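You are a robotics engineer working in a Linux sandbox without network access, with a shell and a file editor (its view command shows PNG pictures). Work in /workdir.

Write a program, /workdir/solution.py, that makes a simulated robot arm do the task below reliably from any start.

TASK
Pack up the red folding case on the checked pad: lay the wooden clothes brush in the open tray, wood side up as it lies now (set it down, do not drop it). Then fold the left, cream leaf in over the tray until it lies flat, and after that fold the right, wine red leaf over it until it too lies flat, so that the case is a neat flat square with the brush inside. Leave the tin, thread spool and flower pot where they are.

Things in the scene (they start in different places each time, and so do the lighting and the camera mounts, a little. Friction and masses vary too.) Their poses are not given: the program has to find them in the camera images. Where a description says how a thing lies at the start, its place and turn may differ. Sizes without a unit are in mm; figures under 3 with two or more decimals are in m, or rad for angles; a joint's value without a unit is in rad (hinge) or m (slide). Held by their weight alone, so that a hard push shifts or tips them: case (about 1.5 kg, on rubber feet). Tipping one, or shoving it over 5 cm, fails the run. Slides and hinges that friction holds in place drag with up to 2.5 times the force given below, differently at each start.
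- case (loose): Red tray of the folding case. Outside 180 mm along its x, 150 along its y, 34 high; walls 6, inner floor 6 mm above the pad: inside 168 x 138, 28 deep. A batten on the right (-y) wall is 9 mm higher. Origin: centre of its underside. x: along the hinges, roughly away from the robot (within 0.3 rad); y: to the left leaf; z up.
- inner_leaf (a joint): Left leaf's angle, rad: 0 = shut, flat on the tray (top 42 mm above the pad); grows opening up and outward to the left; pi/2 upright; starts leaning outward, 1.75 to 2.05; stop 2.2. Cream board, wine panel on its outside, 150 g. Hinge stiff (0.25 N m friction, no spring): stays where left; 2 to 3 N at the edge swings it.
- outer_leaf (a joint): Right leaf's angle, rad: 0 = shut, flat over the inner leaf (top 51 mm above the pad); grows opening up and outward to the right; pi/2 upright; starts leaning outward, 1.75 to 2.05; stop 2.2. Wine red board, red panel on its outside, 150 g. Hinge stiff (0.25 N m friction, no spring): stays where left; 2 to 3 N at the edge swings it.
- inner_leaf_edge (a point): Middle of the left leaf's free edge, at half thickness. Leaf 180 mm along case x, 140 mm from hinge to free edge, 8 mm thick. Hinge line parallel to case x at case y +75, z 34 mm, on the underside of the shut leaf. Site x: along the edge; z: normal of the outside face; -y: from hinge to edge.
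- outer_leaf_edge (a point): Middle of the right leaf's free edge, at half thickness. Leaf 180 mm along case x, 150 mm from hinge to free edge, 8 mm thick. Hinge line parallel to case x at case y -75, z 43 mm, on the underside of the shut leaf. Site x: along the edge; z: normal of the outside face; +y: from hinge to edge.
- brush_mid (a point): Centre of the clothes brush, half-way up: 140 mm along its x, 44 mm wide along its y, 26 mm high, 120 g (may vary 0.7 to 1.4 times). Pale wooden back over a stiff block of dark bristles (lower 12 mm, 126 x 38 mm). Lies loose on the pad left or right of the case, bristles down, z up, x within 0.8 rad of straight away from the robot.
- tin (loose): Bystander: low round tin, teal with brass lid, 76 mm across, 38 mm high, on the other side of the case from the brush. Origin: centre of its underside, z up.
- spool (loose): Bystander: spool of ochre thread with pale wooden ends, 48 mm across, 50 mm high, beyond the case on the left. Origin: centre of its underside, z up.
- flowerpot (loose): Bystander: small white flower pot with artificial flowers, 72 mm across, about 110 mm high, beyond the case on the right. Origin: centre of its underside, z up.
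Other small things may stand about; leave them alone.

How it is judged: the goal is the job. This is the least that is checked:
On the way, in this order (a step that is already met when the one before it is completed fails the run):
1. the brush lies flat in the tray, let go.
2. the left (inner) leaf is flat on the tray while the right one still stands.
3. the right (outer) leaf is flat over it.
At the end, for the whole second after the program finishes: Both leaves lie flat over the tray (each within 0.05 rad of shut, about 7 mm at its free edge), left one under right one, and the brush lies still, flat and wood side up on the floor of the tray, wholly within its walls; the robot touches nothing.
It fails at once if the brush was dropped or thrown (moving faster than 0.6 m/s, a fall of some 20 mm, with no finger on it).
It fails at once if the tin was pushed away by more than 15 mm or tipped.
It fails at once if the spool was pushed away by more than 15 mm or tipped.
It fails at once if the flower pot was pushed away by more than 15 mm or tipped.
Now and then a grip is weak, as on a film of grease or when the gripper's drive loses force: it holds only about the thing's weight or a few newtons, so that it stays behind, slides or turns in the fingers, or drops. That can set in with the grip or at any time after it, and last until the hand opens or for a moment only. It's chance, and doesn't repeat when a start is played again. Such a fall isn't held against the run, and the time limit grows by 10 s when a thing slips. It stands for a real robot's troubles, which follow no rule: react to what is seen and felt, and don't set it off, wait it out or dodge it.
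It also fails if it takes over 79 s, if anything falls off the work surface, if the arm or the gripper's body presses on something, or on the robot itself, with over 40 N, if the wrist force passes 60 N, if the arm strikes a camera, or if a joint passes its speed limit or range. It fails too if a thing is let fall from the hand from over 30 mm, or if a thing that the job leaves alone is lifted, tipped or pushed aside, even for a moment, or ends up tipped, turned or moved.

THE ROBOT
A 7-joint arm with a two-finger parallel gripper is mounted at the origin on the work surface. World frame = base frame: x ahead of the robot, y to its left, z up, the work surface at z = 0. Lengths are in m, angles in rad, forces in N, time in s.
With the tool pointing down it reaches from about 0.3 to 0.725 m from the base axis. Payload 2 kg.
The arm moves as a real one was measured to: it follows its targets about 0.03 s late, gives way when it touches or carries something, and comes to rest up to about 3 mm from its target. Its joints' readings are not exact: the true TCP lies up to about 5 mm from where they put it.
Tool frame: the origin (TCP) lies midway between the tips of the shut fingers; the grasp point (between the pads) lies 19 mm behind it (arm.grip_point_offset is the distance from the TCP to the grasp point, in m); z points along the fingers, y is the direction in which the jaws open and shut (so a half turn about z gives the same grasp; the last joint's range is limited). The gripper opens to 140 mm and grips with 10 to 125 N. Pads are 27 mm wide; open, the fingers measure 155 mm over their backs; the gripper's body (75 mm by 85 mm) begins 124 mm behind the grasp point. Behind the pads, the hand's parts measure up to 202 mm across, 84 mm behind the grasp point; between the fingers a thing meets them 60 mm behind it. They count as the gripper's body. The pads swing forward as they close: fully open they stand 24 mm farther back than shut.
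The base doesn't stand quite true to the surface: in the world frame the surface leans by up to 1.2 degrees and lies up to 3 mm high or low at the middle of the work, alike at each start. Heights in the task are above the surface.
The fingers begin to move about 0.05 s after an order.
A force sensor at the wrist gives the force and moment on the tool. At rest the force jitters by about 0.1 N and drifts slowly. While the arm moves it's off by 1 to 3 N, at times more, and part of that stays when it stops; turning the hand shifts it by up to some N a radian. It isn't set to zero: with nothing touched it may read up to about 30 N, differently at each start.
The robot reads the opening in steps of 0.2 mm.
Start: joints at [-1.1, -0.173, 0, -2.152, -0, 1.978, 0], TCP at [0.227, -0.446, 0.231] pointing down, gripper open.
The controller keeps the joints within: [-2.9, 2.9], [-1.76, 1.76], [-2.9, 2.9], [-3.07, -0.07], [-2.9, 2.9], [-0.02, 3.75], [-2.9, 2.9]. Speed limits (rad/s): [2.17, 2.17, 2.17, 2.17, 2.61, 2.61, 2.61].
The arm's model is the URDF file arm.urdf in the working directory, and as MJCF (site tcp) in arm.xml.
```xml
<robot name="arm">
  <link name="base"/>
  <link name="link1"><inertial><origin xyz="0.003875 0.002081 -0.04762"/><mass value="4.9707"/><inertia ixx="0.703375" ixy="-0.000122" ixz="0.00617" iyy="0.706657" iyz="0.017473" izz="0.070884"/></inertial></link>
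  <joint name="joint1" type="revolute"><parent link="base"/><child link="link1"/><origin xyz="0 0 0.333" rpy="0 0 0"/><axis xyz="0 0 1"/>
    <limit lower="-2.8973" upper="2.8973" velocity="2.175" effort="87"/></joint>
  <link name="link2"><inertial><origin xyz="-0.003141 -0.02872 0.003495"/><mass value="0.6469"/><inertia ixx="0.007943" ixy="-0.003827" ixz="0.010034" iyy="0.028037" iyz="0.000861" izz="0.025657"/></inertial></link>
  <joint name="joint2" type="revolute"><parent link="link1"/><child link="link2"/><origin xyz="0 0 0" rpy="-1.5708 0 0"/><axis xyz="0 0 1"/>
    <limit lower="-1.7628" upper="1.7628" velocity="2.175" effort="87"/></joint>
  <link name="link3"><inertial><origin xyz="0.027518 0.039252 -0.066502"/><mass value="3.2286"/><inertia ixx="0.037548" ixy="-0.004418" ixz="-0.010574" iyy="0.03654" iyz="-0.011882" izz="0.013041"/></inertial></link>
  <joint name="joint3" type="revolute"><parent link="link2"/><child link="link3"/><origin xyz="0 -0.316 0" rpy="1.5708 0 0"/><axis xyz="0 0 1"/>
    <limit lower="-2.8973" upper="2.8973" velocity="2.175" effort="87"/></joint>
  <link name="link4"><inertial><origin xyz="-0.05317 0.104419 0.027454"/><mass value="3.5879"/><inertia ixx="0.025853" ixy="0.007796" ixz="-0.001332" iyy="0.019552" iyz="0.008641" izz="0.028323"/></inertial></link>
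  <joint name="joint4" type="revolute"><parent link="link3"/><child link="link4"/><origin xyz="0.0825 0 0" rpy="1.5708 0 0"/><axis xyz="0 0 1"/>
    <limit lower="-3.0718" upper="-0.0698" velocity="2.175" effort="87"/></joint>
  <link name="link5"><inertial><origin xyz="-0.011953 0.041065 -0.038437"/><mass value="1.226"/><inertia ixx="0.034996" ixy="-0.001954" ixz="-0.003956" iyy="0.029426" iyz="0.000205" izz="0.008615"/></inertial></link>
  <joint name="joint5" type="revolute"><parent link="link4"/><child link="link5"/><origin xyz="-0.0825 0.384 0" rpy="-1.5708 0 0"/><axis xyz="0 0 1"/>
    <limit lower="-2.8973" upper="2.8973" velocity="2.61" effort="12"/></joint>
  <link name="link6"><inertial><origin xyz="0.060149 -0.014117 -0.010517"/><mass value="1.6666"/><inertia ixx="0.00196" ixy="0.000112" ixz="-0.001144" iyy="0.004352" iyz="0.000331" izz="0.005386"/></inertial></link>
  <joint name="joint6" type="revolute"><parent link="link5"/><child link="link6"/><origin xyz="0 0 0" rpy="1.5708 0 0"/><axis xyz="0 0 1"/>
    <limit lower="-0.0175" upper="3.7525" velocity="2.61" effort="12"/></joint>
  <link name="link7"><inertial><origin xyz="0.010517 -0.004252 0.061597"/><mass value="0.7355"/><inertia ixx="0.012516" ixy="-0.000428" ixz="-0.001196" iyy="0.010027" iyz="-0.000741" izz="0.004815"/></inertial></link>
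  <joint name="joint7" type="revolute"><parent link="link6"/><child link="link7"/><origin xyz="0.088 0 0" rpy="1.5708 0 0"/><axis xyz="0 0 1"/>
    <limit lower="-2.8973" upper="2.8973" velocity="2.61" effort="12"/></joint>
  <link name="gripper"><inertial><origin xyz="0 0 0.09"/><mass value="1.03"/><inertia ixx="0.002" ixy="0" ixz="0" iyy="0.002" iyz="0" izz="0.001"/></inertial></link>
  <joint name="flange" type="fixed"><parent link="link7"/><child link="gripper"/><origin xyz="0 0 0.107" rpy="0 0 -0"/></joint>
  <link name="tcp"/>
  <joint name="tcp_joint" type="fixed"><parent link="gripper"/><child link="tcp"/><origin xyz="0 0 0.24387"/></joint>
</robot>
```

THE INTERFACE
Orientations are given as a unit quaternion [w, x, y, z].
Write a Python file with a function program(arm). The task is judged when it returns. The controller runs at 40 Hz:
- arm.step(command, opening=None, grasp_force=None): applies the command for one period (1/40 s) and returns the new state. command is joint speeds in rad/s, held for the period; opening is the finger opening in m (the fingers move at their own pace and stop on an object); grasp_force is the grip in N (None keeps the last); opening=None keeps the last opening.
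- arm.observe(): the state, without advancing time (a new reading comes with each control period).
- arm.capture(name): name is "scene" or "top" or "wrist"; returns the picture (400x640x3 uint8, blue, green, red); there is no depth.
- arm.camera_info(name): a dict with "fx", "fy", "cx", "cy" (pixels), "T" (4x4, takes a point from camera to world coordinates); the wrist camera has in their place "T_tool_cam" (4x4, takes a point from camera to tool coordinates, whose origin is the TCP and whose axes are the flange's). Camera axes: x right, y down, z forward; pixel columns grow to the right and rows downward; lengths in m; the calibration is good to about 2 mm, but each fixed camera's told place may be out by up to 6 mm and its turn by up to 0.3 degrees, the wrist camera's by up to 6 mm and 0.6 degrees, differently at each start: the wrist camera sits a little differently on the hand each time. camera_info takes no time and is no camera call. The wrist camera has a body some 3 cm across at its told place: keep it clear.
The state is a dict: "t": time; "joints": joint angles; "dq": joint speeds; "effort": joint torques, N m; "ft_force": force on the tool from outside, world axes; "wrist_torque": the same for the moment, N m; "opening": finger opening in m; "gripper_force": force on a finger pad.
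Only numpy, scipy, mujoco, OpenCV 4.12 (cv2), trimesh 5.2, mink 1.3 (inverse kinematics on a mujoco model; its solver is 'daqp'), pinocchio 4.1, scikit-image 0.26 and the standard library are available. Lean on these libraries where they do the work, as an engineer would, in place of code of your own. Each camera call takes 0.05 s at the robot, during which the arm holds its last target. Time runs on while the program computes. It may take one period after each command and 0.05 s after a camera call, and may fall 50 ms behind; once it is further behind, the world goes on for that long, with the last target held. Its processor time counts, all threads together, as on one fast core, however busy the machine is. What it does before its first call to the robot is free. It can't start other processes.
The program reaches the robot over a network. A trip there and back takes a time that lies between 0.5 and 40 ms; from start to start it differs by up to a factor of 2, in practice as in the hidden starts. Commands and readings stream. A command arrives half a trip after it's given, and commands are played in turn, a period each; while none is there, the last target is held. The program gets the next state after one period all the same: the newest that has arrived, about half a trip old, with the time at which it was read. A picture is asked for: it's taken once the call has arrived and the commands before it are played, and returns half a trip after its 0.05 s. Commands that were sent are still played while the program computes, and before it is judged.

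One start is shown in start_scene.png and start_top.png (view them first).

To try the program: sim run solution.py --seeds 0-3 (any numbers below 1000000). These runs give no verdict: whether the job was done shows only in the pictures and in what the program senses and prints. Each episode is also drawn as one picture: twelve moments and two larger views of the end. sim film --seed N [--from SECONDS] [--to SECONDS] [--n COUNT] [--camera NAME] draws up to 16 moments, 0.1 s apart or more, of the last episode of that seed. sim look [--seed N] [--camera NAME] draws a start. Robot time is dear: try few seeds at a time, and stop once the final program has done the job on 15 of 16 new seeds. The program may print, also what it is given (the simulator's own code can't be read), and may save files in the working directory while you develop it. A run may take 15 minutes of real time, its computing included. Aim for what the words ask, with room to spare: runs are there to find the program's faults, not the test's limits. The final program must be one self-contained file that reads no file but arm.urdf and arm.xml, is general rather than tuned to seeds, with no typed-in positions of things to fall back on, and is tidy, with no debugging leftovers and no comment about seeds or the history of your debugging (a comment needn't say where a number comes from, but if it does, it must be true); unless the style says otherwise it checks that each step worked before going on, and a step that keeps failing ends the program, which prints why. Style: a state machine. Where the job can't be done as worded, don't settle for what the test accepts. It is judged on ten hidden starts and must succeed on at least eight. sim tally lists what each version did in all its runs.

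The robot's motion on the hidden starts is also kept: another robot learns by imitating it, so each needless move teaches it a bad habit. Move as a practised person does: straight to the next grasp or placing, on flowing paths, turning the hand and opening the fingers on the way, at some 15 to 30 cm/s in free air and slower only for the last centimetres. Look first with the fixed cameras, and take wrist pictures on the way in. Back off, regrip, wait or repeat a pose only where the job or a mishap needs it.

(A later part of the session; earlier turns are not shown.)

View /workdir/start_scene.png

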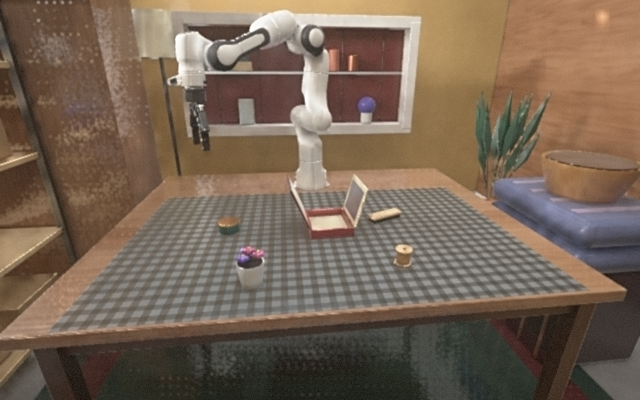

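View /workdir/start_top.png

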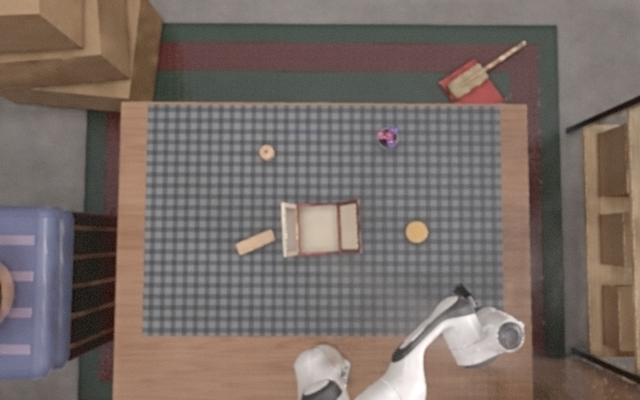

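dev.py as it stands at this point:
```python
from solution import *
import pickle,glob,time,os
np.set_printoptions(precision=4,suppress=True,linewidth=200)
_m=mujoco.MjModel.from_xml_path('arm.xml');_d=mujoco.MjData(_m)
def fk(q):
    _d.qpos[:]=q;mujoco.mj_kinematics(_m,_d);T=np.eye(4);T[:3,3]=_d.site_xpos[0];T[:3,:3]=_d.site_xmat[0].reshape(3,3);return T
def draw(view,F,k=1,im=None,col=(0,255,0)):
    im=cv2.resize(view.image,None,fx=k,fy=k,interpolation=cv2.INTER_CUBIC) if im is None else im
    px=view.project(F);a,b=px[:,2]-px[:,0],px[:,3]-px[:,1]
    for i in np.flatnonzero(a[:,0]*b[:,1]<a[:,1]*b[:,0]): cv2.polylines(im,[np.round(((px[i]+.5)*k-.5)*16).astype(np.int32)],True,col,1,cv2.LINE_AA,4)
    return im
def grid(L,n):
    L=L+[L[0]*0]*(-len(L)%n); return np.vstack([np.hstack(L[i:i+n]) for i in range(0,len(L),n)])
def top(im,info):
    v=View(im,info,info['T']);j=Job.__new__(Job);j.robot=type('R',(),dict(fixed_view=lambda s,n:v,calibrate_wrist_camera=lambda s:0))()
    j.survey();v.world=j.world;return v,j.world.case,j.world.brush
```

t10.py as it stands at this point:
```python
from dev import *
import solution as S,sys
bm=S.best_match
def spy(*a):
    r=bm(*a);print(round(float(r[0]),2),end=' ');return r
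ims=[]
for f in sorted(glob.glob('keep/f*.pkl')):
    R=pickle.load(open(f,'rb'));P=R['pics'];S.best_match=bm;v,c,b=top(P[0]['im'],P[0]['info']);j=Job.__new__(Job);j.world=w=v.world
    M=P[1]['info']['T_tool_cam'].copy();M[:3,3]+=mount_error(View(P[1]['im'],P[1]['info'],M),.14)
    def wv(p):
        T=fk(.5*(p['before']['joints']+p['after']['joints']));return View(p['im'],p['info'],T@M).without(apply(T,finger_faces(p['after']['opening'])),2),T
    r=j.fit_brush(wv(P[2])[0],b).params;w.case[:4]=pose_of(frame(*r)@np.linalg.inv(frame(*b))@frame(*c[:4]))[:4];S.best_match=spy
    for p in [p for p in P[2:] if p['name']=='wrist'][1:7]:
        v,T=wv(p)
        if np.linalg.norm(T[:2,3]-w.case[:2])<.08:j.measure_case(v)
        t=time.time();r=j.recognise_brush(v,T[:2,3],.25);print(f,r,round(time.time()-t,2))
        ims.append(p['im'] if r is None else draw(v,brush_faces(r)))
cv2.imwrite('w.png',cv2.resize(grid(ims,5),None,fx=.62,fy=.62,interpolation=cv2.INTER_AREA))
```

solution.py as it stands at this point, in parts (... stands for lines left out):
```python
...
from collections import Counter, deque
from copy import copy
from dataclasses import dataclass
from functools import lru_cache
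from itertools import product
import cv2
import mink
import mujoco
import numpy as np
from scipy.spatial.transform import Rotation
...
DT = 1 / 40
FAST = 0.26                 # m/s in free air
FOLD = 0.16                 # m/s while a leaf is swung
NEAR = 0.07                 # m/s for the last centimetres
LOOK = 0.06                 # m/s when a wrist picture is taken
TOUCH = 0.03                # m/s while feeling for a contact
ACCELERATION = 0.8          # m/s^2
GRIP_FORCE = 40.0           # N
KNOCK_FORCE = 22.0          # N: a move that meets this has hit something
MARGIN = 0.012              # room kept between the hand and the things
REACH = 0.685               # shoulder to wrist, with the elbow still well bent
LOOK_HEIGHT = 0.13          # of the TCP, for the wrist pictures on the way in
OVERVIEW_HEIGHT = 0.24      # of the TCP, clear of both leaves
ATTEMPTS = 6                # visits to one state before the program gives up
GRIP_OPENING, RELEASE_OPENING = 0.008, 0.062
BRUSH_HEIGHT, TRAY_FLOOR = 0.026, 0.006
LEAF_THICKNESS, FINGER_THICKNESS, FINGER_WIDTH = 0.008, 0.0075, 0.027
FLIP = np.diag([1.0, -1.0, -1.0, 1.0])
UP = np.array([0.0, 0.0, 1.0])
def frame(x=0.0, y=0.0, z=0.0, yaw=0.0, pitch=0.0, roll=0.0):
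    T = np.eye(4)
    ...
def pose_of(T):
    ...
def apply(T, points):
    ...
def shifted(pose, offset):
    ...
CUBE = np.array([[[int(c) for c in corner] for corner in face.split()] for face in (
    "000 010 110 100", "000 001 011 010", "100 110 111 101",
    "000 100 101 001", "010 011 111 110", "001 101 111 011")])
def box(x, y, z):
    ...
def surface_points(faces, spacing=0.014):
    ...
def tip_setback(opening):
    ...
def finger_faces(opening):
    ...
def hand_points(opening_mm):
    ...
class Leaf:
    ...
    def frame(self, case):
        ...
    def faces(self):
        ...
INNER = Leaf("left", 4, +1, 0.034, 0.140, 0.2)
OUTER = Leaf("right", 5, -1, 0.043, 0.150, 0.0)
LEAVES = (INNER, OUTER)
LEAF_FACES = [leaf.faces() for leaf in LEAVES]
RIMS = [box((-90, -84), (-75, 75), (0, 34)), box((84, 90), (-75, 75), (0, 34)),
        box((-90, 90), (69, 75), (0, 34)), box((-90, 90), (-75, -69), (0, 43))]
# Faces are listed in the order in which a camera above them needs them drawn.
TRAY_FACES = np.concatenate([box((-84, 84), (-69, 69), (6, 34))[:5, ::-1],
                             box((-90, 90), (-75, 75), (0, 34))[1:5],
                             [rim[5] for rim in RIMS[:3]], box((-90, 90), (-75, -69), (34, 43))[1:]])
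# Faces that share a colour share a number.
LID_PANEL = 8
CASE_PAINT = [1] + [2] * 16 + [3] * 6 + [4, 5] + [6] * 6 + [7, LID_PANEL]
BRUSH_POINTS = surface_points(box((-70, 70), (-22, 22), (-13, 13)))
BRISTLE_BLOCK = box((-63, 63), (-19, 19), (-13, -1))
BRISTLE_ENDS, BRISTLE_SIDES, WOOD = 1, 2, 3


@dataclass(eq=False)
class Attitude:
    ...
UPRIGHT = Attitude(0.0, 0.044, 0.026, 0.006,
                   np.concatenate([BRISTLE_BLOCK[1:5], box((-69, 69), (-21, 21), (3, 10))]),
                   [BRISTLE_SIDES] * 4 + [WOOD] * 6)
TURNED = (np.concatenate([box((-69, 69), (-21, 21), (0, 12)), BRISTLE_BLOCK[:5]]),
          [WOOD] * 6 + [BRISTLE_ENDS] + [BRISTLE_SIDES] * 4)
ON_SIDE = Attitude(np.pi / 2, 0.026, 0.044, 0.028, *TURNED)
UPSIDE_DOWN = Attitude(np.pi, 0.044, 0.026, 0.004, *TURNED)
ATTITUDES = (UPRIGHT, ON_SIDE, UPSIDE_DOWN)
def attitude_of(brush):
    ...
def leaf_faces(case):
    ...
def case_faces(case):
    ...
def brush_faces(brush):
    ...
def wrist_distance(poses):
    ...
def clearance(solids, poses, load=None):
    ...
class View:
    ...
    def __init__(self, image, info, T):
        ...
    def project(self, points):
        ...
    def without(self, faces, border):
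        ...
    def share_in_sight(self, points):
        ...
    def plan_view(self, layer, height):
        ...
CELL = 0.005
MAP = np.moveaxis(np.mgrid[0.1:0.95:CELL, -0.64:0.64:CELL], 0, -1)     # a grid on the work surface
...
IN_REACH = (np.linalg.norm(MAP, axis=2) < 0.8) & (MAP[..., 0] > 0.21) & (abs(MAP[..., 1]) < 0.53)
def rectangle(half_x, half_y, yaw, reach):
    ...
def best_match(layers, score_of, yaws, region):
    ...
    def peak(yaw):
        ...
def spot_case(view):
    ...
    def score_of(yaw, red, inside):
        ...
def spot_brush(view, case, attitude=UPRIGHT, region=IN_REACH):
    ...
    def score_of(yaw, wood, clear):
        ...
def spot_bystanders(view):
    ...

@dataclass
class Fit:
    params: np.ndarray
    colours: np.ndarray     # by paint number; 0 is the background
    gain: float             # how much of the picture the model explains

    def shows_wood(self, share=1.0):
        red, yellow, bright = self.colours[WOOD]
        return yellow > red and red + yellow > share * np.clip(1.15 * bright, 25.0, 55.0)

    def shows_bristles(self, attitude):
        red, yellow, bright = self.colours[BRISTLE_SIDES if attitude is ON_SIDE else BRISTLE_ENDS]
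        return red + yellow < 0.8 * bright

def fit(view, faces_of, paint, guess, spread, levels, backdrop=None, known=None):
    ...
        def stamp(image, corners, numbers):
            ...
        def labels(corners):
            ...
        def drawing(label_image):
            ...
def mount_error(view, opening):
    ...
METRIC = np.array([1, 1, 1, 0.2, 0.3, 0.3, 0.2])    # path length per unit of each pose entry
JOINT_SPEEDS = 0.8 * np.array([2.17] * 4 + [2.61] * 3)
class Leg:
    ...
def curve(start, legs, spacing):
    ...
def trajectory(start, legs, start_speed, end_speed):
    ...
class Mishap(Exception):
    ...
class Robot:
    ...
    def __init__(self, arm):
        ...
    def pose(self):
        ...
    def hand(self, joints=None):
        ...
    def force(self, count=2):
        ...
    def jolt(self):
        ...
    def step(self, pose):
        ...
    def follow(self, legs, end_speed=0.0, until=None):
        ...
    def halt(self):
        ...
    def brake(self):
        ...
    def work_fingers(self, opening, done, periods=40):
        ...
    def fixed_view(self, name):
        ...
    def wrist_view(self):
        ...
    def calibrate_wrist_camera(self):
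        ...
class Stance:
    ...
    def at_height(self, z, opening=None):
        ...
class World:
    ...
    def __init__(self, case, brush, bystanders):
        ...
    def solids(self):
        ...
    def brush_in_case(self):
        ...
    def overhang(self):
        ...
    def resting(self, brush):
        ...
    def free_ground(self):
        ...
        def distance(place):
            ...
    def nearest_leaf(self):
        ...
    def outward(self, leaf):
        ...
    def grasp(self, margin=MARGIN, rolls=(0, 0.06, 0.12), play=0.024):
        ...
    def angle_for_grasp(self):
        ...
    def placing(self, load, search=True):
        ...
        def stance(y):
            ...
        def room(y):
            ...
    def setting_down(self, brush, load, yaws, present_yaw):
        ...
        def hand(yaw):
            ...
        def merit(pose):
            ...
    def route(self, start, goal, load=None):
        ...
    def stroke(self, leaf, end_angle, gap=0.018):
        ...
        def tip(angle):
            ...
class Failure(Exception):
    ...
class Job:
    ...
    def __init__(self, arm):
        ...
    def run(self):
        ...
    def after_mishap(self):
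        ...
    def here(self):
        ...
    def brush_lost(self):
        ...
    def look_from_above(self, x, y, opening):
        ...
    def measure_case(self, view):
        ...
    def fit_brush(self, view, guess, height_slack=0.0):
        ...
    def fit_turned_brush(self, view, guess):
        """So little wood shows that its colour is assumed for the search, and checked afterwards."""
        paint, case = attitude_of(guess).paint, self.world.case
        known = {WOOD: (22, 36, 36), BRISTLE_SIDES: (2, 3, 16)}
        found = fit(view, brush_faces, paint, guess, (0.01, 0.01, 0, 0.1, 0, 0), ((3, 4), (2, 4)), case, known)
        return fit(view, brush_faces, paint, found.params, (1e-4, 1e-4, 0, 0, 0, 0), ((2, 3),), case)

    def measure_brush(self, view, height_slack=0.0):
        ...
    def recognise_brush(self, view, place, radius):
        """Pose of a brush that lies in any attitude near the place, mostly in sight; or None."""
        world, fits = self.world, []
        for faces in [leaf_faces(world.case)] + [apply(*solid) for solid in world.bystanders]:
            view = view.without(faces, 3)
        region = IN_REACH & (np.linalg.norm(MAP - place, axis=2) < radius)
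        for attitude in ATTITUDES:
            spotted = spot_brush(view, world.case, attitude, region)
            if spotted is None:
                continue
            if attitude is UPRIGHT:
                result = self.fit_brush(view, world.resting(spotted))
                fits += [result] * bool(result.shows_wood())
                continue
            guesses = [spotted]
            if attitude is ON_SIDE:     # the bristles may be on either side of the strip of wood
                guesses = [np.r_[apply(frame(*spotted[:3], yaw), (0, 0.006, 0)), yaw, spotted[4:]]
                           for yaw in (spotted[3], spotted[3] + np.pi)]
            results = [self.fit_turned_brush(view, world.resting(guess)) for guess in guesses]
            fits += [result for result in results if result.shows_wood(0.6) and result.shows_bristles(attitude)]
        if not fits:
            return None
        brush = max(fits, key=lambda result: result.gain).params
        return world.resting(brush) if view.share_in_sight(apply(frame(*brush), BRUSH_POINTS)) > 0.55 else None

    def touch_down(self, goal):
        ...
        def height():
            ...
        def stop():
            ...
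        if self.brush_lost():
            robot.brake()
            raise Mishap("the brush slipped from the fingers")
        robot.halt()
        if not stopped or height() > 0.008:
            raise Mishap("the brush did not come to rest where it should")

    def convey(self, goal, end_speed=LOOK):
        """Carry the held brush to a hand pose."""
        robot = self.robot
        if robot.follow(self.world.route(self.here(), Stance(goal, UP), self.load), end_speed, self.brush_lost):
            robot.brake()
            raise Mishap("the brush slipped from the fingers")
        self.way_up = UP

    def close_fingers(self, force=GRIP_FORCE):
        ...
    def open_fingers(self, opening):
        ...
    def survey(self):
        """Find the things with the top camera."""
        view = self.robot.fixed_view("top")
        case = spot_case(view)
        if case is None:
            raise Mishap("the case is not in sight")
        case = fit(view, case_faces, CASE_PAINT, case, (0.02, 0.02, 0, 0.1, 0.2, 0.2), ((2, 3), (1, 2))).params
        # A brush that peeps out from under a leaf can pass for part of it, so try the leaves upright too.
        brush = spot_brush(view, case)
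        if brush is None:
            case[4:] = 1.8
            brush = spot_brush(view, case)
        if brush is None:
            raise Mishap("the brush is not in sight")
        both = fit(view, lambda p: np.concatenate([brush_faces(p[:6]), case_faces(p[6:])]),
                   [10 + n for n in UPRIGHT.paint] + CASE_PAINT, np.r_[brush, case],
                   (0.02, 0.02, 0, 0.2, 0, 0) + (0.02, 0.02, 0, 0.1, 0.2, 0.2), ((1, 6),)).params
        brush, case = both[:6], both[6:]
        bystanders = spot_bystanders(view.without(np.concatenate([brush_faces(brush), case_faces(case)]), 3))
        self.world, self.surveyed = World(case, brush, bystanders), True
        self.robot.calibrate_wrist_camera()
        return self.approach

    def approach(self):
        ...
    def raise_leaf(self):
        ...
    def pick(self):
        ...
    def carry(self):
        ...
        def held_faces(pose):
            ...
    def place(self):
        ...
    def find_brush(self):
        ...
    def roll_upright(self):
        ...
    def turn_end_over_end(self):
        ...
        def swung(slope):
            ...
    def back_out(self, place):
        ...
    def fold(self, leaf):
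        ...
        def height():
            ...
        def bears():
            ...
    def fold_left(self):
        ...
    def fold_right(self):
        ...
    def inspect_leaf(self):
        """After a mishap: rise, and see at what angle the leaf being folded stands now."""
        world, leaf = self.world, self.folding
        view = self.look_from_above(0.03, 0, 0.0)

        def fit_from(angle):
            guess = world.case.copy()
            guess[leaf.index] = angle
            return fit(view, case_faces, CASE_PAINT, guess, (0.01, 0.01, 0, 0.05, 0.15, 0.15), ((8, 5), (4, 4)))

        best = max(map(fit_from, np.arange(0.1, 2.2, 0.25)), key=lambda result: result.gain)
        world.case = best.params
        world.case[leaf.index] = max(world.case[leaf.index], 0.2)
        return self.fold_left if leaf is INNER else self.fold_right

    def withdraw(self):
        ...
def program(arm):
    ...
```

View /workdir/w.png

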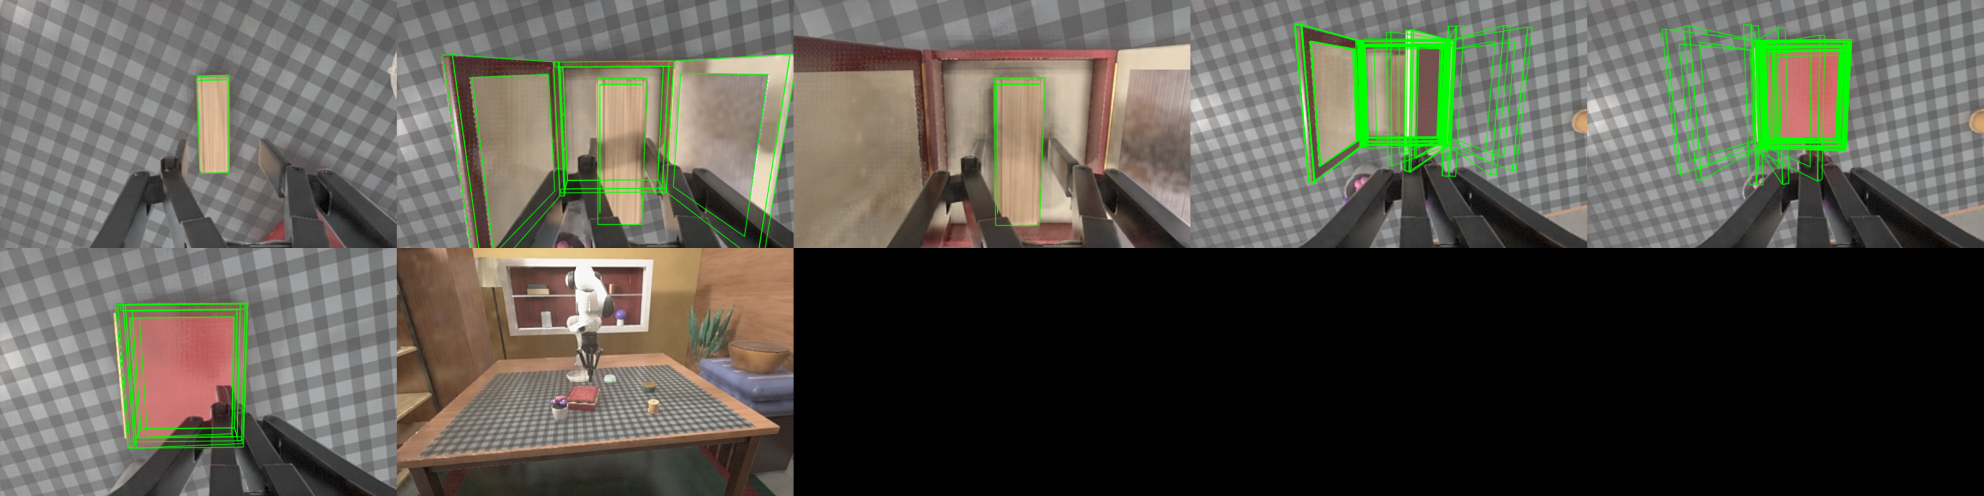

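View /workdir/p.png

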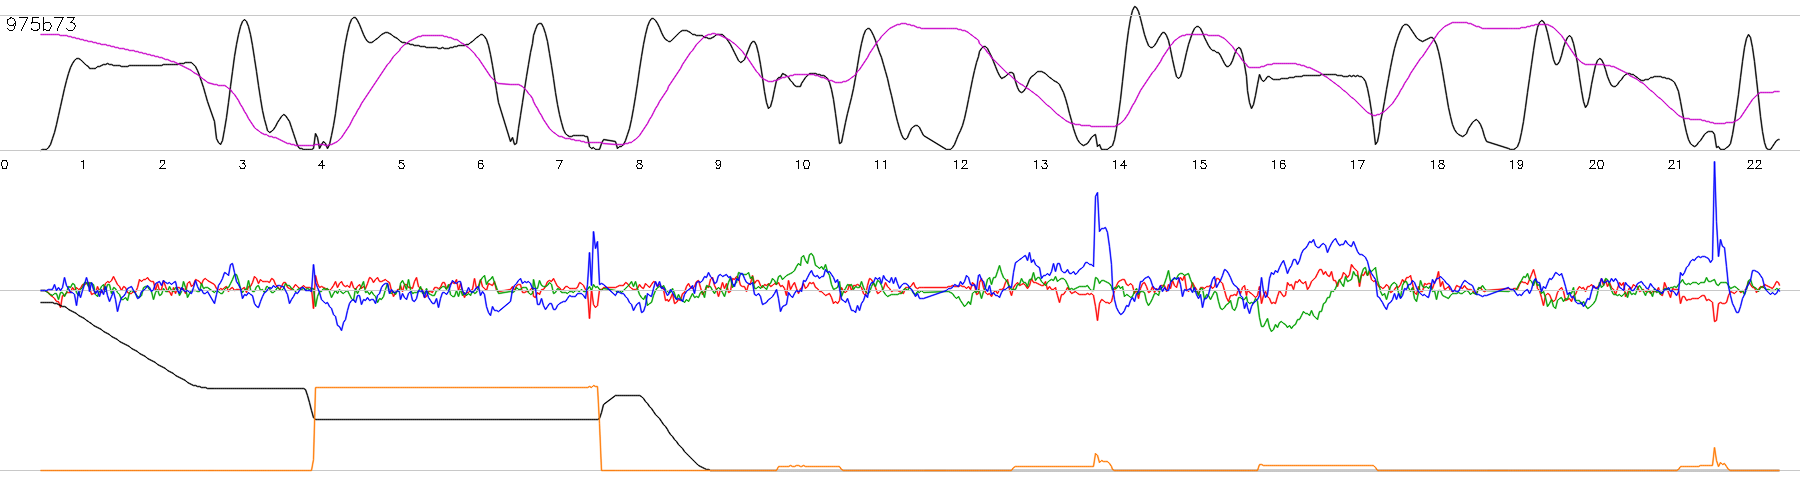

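```bash
cd /workdir && cp data/r_975b73.pkl keep/fold4.pkl && python - <<'E'
from dev import *
np.set_printoptions(precision=2)
for f in glob.glob('data/r_*.pkl'):
    R=pickle.load(open(f,'rb'))
    for x in R.get('fits',[]):
        if len(x['p'])==6 and x['p'][5]>1.6 and x['p'][4]>1.6 and x['pic']>0: print(x['col'][3].round(),x['col'][6].round());break
R=pickle.load(open('keep/fold4.pkl','rb'))
for pic in (5,6):
    x=[x for x in R['fits'] if x['pic']==pic][0];p=R['pics'][pic];v=View(p['im'],p['info'],x['T']);v.clear=x['clear'].astype(np.float32)
    for known in (None,{3:(16,30,55),6:(35,17,22)}):
        out=[]
        for a in np.arange(0.1,2.2,.25):
            g=x['guess'].copy();g[pic-1]=a
            r=fit(v,case_faces,CASE_PAINT,g,(0.01,0.01,0,0.05,0.15,0.15),((8,5),(4,4)),None,known);out.append((round(float(r.params[pic-1]),2),int(r.gain/1000)))
        print(pic,known is not None,out)
E
```

```text
[17. 33. 59.] [28. 18. 22.]
[13. 26. 45.] [26. 18. 18.]
[14. 27. 44.] [25. 18. 17.]
[13. 26. 55.] [43. 34. 26.]
[16. 31. 56.] [28. 19. 23.]
[15. 30. 55.] [27. 18. 20.]
[14. 31. 57.] [29. 19. 21.]
[17. 31. 47.] [29. 20. 20.]
[14. 27. 45.] [29. 18. 16.]
[15. 30. 47.] [29. 20. 22.]
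[14. 29. 53.] [28. 18. 20.]
[13. 25. 39.] [34. 20. 18.]
[13. 30. 50.] [24. 18. 20.]
5 False [(0.11, 1231), (0.76, 1342), (1.01, 1434), (0.99, 1479), (0.99, 1481), (1.37, 1287), (1.42, 1307), (1.79, 1297), (2.04, 1292)]
5 True [(0.31, 1231), (0.64, 1280), (0.78, 1311), (0.99, 1461), (0.99, 1460), (1.35, 1217), (1.53, 1123), (1.78, 1076), (2.08, 1014)]
6 False [(0.08, 1953), (0.08, 1970), (0.1, 1975), (0.93, 1713), (1.26, 1804), (1.44, 1922), (1.49, 1979), (1.95, 1932), (2.21, 1942)]
6 True [(0.17, 1863), (0.25, 1887), (0.23, 1879), (0.91, 1588), (1.2, 1597), (1.34, 1718), (1.5, 1634), (1.83, 1457), (2.14, 1381)]
```

```bash
cd /workdir && python - <<'E'
s=open('solution.py').read()
def rep(a,b):
    global s
    assert s.count(a)==1,a
    s=s.replace(a,b)
rep("""LID_PANEL = 8
CASE_PAINT = [1] + [2] * 16 + [3] * 6 + [4, 5] + [6] * 6 + [7, LID_PANEL]
""","""CREAM_BOARD, WINE_BOARD, LID_PANEL = 3, 6, 8
CASE_PAINT = [1] + [2] * 16 + [CREAM_BOARD] * 6 + [4, 5] + [WINE_BOARD] * 6 + [7, LID_PANEL]
""")
rep("""        view = self.look_from_above(0.03, 0, 0.0)

""","""        view = self.look_from_above(0.03, 0, 0.0)
        known = {CREAM_BOARD: (15, 30, 52), WINE_BOARD: (29, 19, 21)}   # or one leaf passes for the other

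""")
rep("""            return fit(view, case_faces, CASE_PAINT, guess, (0.01, 0.01, 0, 0.05, 0.15, 0.15), ((8, 5), (4, 4)))
""","""            return fit(view, case_faces, CASE_PAINT, guess, (0.01, 0.01, 0, 0.05, 0.15, 0.15),
                       ((8, 5), (4, 4)), known=known)
""")
rep("""                result = self.fit_brush(view, world.resting(spotted))
                fits += [result] * bool(result.shows_wood())
                continue
""","""                result = self.fit_brush(view, world.resting(spotted))
                if result.shows_wood():
                    fits.append(result)
                continue
""")
rep("""            results = [self.fit_turned_brush(view, world.resting(guess)) for guess in guesses]
            fits += [result for result in results if result.shows_wood(0.6) and result.shows_bristles(attitude)]
""","""            for guess in guesses:
                result = self.fit_turned_brush(view, world.resting(guess))
                if result.shows_wood(0.6) and result.shows_bristles(attitude):
                    fits.append(result)
""")
rep("""        return world.resting(brush) if view.share_in_sight(apply(frame(*brush), BRUSH_POINTS)) > 0.55 else None
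""","""        in_sight = view.share_in_sight(apply(frame(*brush), BRUSH_POINTS))
        return world.resting(brush) if in_sight > 0.55 else None
""")
rep("""        if robot.follow(self.world.route(self.here(), Stance(goal, UP), self.load), end_speed, self.brush_lost):
""","""        if robot.follow(self.world.route(self.here(), Stance(goal, UP), self.load), LOOK, self.brush_lost):
""")
rep("def convey(self, goal, end_speed=LOOK):","def convey(self, goal):")
rep("""        found = fit(view, brush_faces, paint, guess, (0.01, 0.01, 0, 0.1, 0, 0), ((3, 4), (2, 4)), case, known)
""","""        found = fit(view, brush_faces, paint, guess, (0.01, 0.01, 0, 0.1, 0, 0), ((3, 4), (2, 4)),
                    case, known)
""")
rep("""        case = fit(view, case_faces, CASE_PAINT, case, (0.02, 0.02, 0, 0.1, 0.2, 0.2), ((2, 3), (1, 2))).params
""","""        case_spread = (0.02, 0.02, 0, 0.1, 0.2, 0.2)
        case = fit(view, case_faces, CASE_PAINT, case, case_spread, ((2, 3), (1, 2))).params
""")
rep("(0.02, 0.02, 0, 0.2, 0, 0) + (0.02, 0.02, 0, 0.1, 0.2, 0.2), ((1, 6),)","(0.02, 0.02, 0, 0.2, 0, 0) + case_spread, ((1, 6),)")
rep("""    def shows_wood(self, share=1.0):
""","""    def shows_wood(self, share=1.0):
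        \"\"\"Whether the wood came out warm enough, and yellower than the case's red rim.\"\"\"
""")
open('solution.py','w').write(s)
E
grep -n "convey(" solution.py; awk 'length>110{print FILENAME": "FNR": "length}' solution.py
python - <<'E'
import ast,re
s=open('/workdir/solution.py').read();t=ast.parse(s)
names=set()
for n in ast.walk(t):
    if isinstance(n,(ast.FunctionDef,ast.ClassDef)):names.add(n.name)
    if isinstance(n,ast.Name) and isinstance(n.ctx,ast.Store):names.add(n.id)
    if isinstance(n,ast.arg):names.add(n.arg)
    if isinstance(n,ast.alias):names.add(n.asname or n.name)
print([n for n in names if len(re.findall(r'\b'+n+r'\b',s))<2])
E
python t10.py | head -3; md5sum solution.py; sim run solution.py --seeds 1000-1003
```

```text
938:    def convey(self, goal):
1049:        self.convey(world.placing(self.load).at_height(LOOK_HEIGHT))
1109:        self.convey(shifted(goal, 0.06 * UP))
1126:        self.convey(shifted(goal, 0.06 * UP))
solution.py: 1134: 111
[]
0.0 0.58 0.67 keep/f128b.pkl [ 0.5035 -0.2949  0.013  -0.2871 -0.      3.1416] 0.22
0.0 0.36 0.46 keep/f128b.pkl [ 0.5059 -0.2918  0.013  -0.2889 -0.      3.1416] 0.22
0.89 0.26 0.64 keep/f128b.pkl [ 0.4202 -0.3062  0.013   0.9297 -0.      0.    ] 0.2
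affbdd46f3de52539dbb80033518e843  solution.py
seed 1000: ran (17.72 s, 0.42 s of it while the program computed)
  peaks (forces smoothed over 0.04 s; joint_speed as a share of its limit): {'wrist_N': 13.48, 'joint_speed': 0.55}
  printed:
    The brush is packed and the case is shut.
seed 1001: ran (16.75 s, 0.42 s of it while the program computed)
  peaks (forces smoothed over 0.04 s; joint_speed as a share of its limit): {'wrist_N': 13.46, 'joint_speed': 0.32}
  printed:
    The brush is packed and the case is shut.
seed 1002: ran (18.23 s, 0.42 s of it while the program computed)
  peaks (forces smoothed over 0.04 s; joint_speed as a share of its limit): {'wrist_N': 13.5, 'joint_speed': 0.34}
  printed:
    The brush is packed and the case is shut.
seed 1003: ran (19.56 s, 0.46 s of it while the program computed)
  peaks (forces smoothed over 0.04 s; joint_speed as a share of its limit): {'wrist_N': 13.62, 'joint_speed': 0.38}
  printed:
    The brush is packed and the case is shut.
seed 1000 drawn, picture: /workdir/pics/film_39_1000.png
seed 1001 drawn, picture: /workdir/pics/film_39_1001.png
seed 1002 drawn, picture: /workdir/pics/film_39_1002.png
seed 1003 drawn, picture: /workdir/pics/film_39_1003.png
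4 run
```

View /workdir/pics/film_39_1000.png

```bash
cd /workdir && sim film --seed 1001 --from 6 --to 16.5 --n 8 --camera wrist
```

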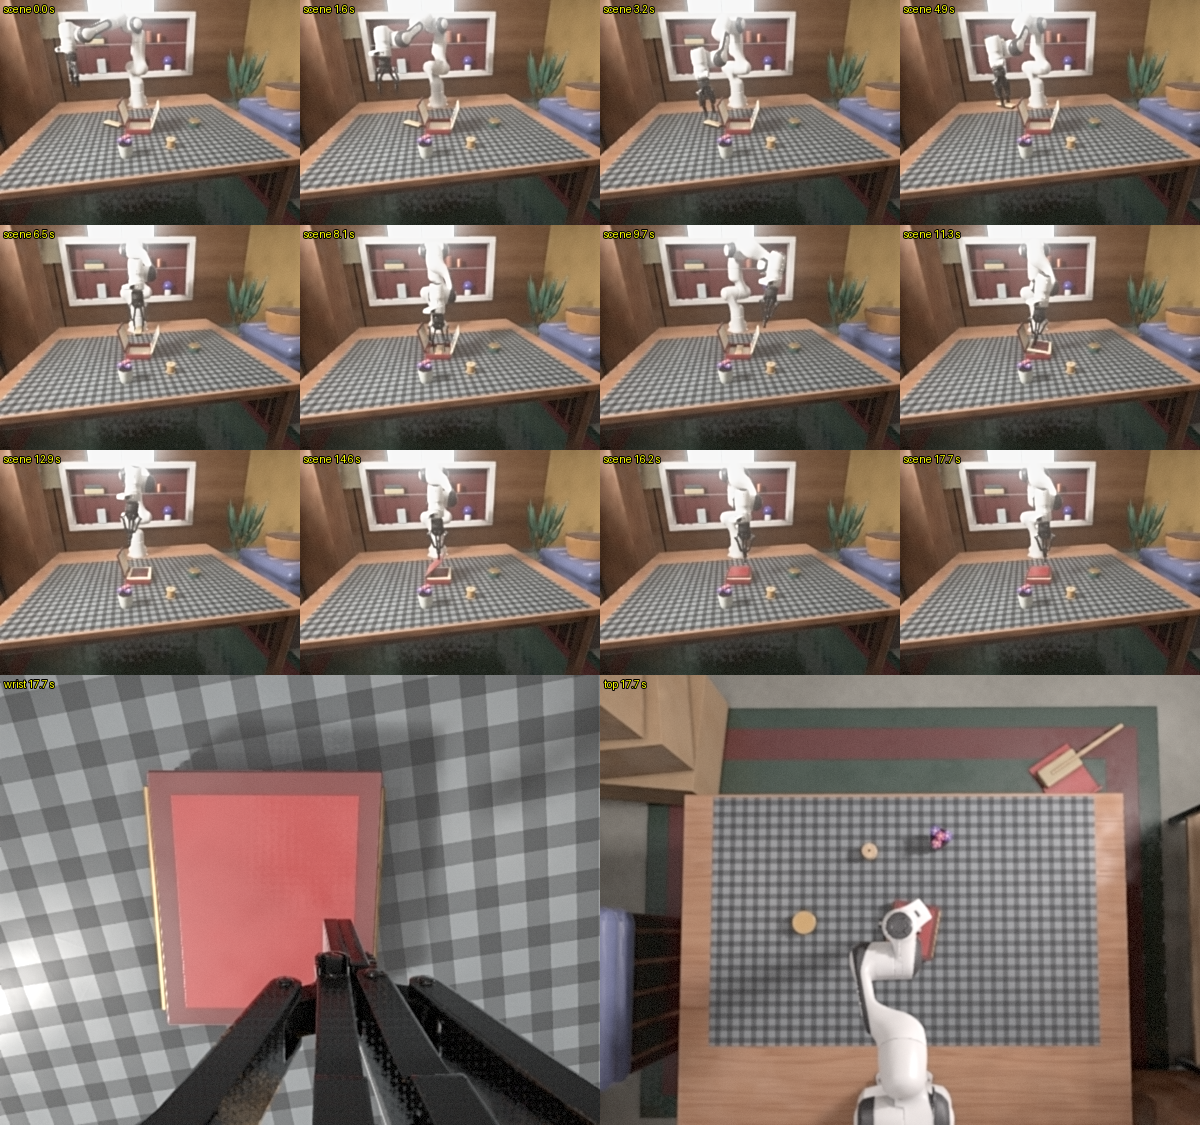

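```text
picture: /workdir/pics/part_1_1001.png
```

View /workdir/pics/part_1_1001.png

```bash
cd /workdir && sim run solution.py --seeds 1004-1009
```

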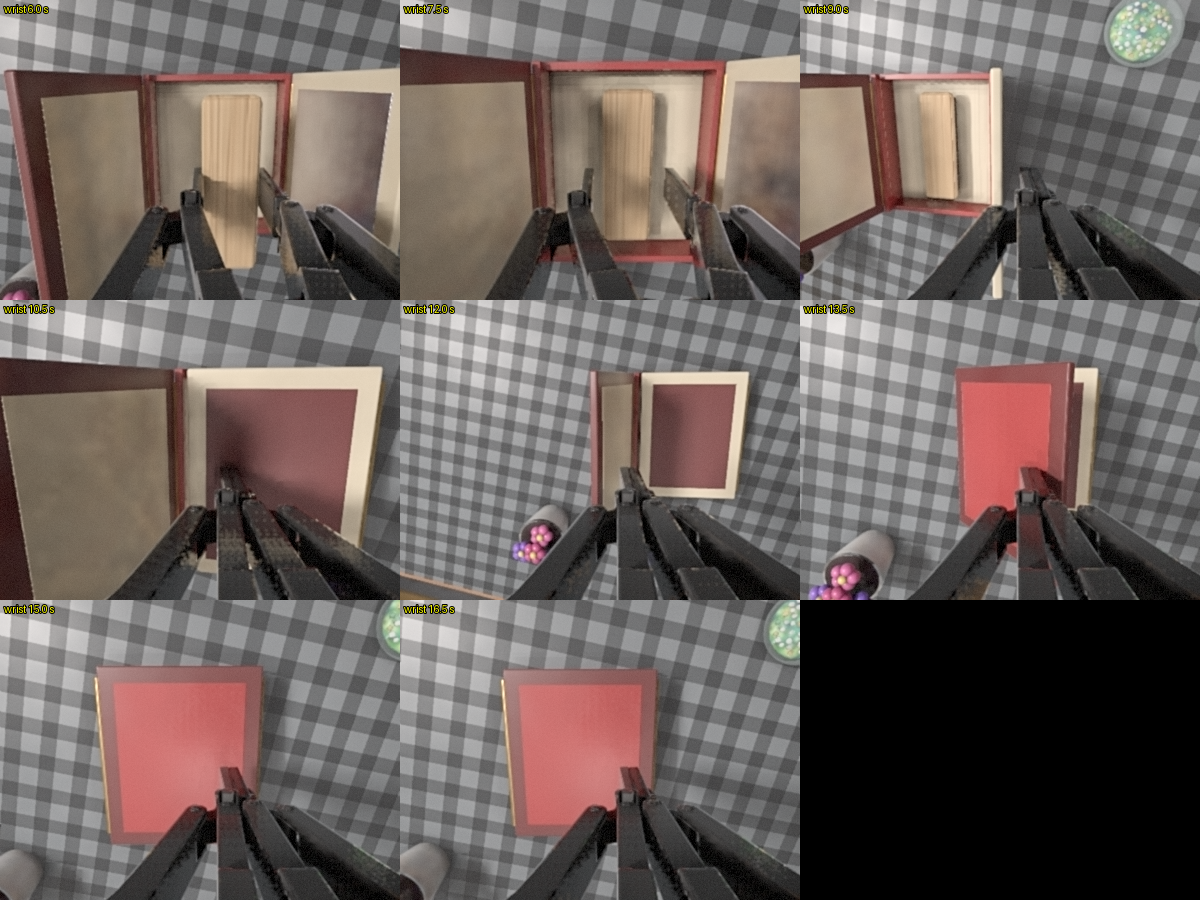

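```text
seed 1004: ran (18.95 s, 0.44 s of it while the program computed)
  peaks (forces smoothed over 0.04 s; joint_speed as a share of its limit): {'wrist_N': 12.18, 'joint_speed': 0.29}
  printed:
    The brush is packed and the case is shut.
seed 1005: ran (17.42 s, 0.47 s of it while the program computed)
  peaks (forces smoothed over 0.04 s; joint_speed as a share of its limit): {'wrist_N': 9.87, 'joint_speed': 0.3}
  printed:
    The brush is packed and the case is shut.
seed 1006: ran (17.16 s, 0.38 s of it while the program computed)
  peaks (forces smoothed over 0.04 s; joint_speed as a share of its limit): {'wrist_N': 10.47, 'joint_speed': 0.38}
  printed:
    The brush is packed and the case is shut.
seed 1007: ran (18.52 s, 0.44 s of it while the program computed)
  peaks (forces smoothed over 0.04 s; joint_speed as a share of its limit): {'wrist_N': 15.63, 'joint_speed': 0.43}
  printed:
    The brush is packed and the case is shut.
seed 1008: ran (17.49 s, 0.38 s of it while the program computed)
  peaks (forces smoothed over 0.04 s; joint_speed as a share of its limit): {'wrist_N': 13.51, 'joint_speed': 0.37}
  printed:
    The brush is packed and the case is shut.
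seed 1009: ran (17.07 s, 0.35 s of it while the program computed)
  peaks (forces smoothed over 0.04 s; joint_speed as a share of its limit): {'wrist_N': 11.07, 'joint_speed': 0.28}
  printed:
    The brush is packed and the case is shut.
seed 1004 drawn, picture: /workdir/pics/film_45_1004.png
seed 1005 drawn, picture: /workdir/pics/film_45_1005.png
seed 1006 drawn, picture: /workdir/pics/film_45_1006.png
seed 1007 drawn, picture: /workdir/pics/film_45_1007.png
seed 1008 drawn, picture: /workdir/pics/film_45_1008.png
seed 1009 drawn, picture: /workdir/pics/film_45_1009.png
6 run
```

```bash
cd /workdir && sim run solution.py --seeds 1010-1015; sim tally | tail -5
```

```text
seed 1010: ran (18.92 s, 0.43 s of it while the program computed)
  peaks (forces smoothed over 0.04 s; joint_speed as a share of its limit): {'wrist_N': 11.95, 'joint_speed': 0.37}
  printed:
    The brush is packed and the case is shut.
seed 1011: ran (19.04 s, 0.37 s of it while the program computed)
  peaks (forces smoothed over 0.04 s; joint_speed as a share of its limit): {'wrist_N': 13.01, 'joint_speed': 0.35}
  printed:
    The brush is packed and the case is shut.
seed 1012: ran (18.77 s, 0.47 s of it while the program computed)
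  peaks (forces smoothed over 0.04 s; joint_speed as a share of its limit): {'wrist_N': 14.67, 'joint_speed': 0.36}
  printed:
    The brush is packed and the case is shut.
seed 1013: ran (19.01 s, 0.47 s of it while the program computed)
  peaks (forces smoothed over 0.04 s; joint_speed as a share of its limit): {'wrist_N': 13.96, 'joint_speed': 0.35}
  printed:
    The brush is packed and the case is shut.
seed 1014: ran (17.19 s, 0.37 s of it while the program computed)
  peaks (forces smoothed over 0.04 s; joint_speed as a share of its limit): {'wrist_N': 11.5, 'joint_speed': 0.31}
  printed:
    The brush is packed and the case is shut.
seed 1015: ran (17.26 s, 0.42 s of it while the program computed)
  peaks (forces smoothed over 0.04 s; joint_speed as a share of its limit): {'wrist_N': 13.73, 'joint_speed': 0.32}
  printed:
    The brush is packed and the case is shut.
seed 1010 drawn, picture: /workdir/pics/film_51_1010.png
seed 1011 drawn, picture: /workdir/pics/film_51_1011.png
seed 1012 drawn, picture: /workdir/pics/film_51_1012.png
seed 1013 drawn, picture: /workdir/pics/film_51_1013.png
seed 1014 drawn, picture: /workdir/pics/film_51_1014.png
seed 1015 drawn, picture: /workdir/pics/film_51_1015.png
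6 run
version 9, runf.py: 1 runs, on seeds 3; peak wrist force 18 N, highest fall 10 mm, largest shift of a thing to be left alone 0 mm
version 10, runf.py: 1 runs, on seeds 3; peak wrist force 16 N, highest fall 10 mm, largest shift of a thing to be left alone 0 mm
version 11, runf.py: 3 runs, on seeds 128,156,260; peak wrist force 15 N, highest fall 177 mm, largest shift of a thing to be left alone 0 mm
version 12, runf.py: 1 runs, on seeds 4; peak wrist force 11 N, highest fall 0 mm, largest shift of a thing to be left alone 0 mm
version 13, solution.py as it stands: 16 runs, on seeds 1000-1015; peak wrist force 16 N, highest fall 0 mm, largest shift of a thing to be left alone 0 mm
```

```bash
cd /workdir && python - <<'E'
import cv2,glob,numpy as np
rows=[]
for s in range(1000,1016):
    im=cv2.imread(glob.glob(f'pics/film_*_{s}.png')[0])
    t=lambda k:cv2.resize(im[225*(k//4)+75:225*(k//4)+175,300*(k%4)+85:300*(k%4)+205],(216,180),interpolation=cv2.INTER_CUBIC)
    r=np.hstack([t(6),t(8),t(11),cv2.resize(im[675:,:600],(240,180),interpolation=cv2.INTER_AREA)])
    cv2.putText(r,str(s),(3,16),0,.6,(0,255,255),2);rows.append(r)
cv2.imwrite('z.png',np.hstack([np.vstack(rows[:8]),np.vstack(rows[8:])]))
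E
md5sum solution.py; grep -n -i "seed\|debug\|pickle\|imwrite\|open(" solution.py
```

View /workdir/z.png

```text
affbdd46f3de52539dbb80033518e843  solution.py
```

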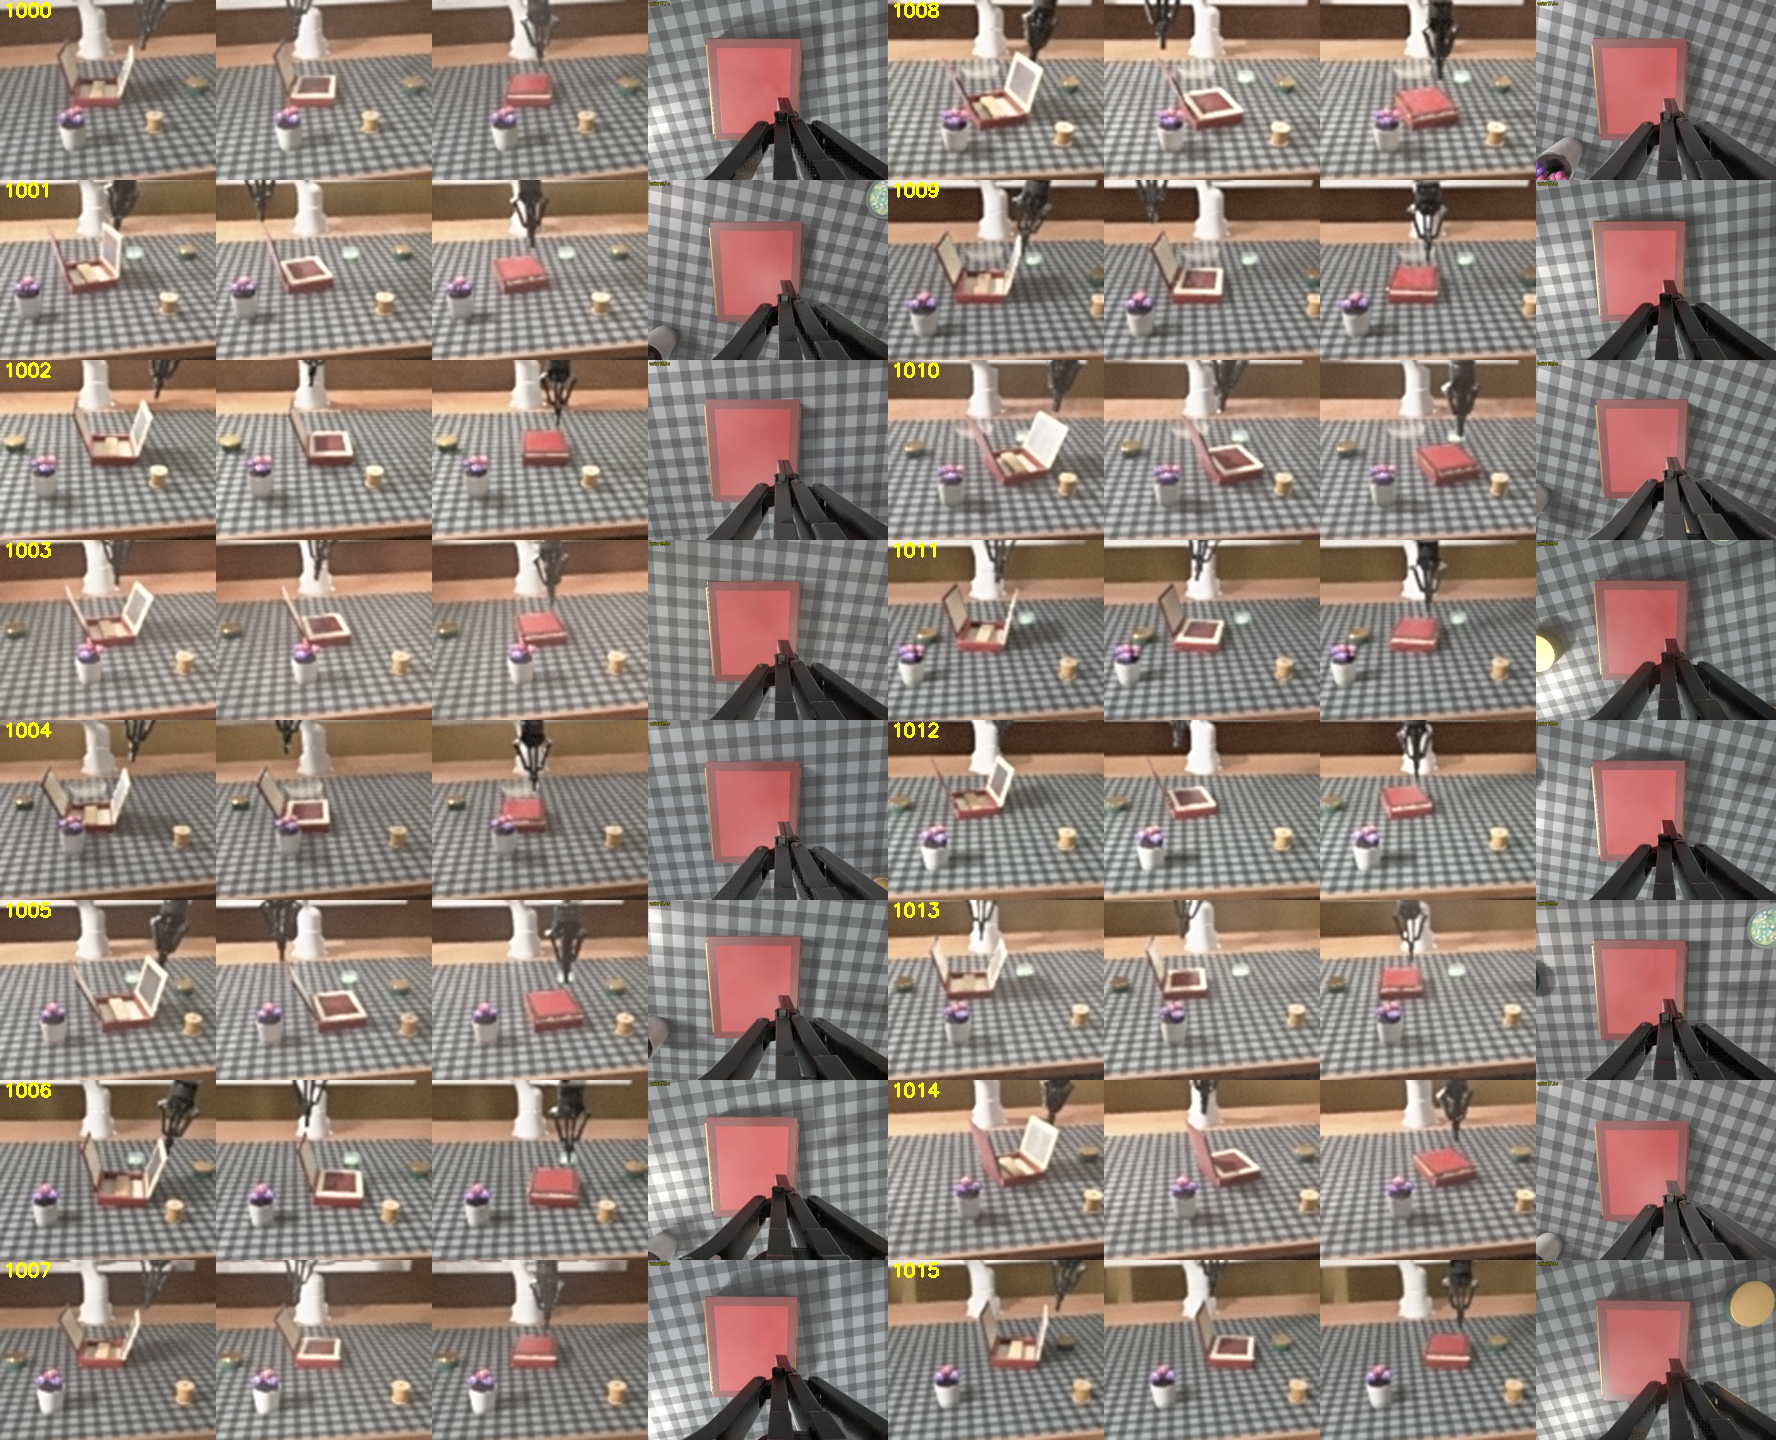

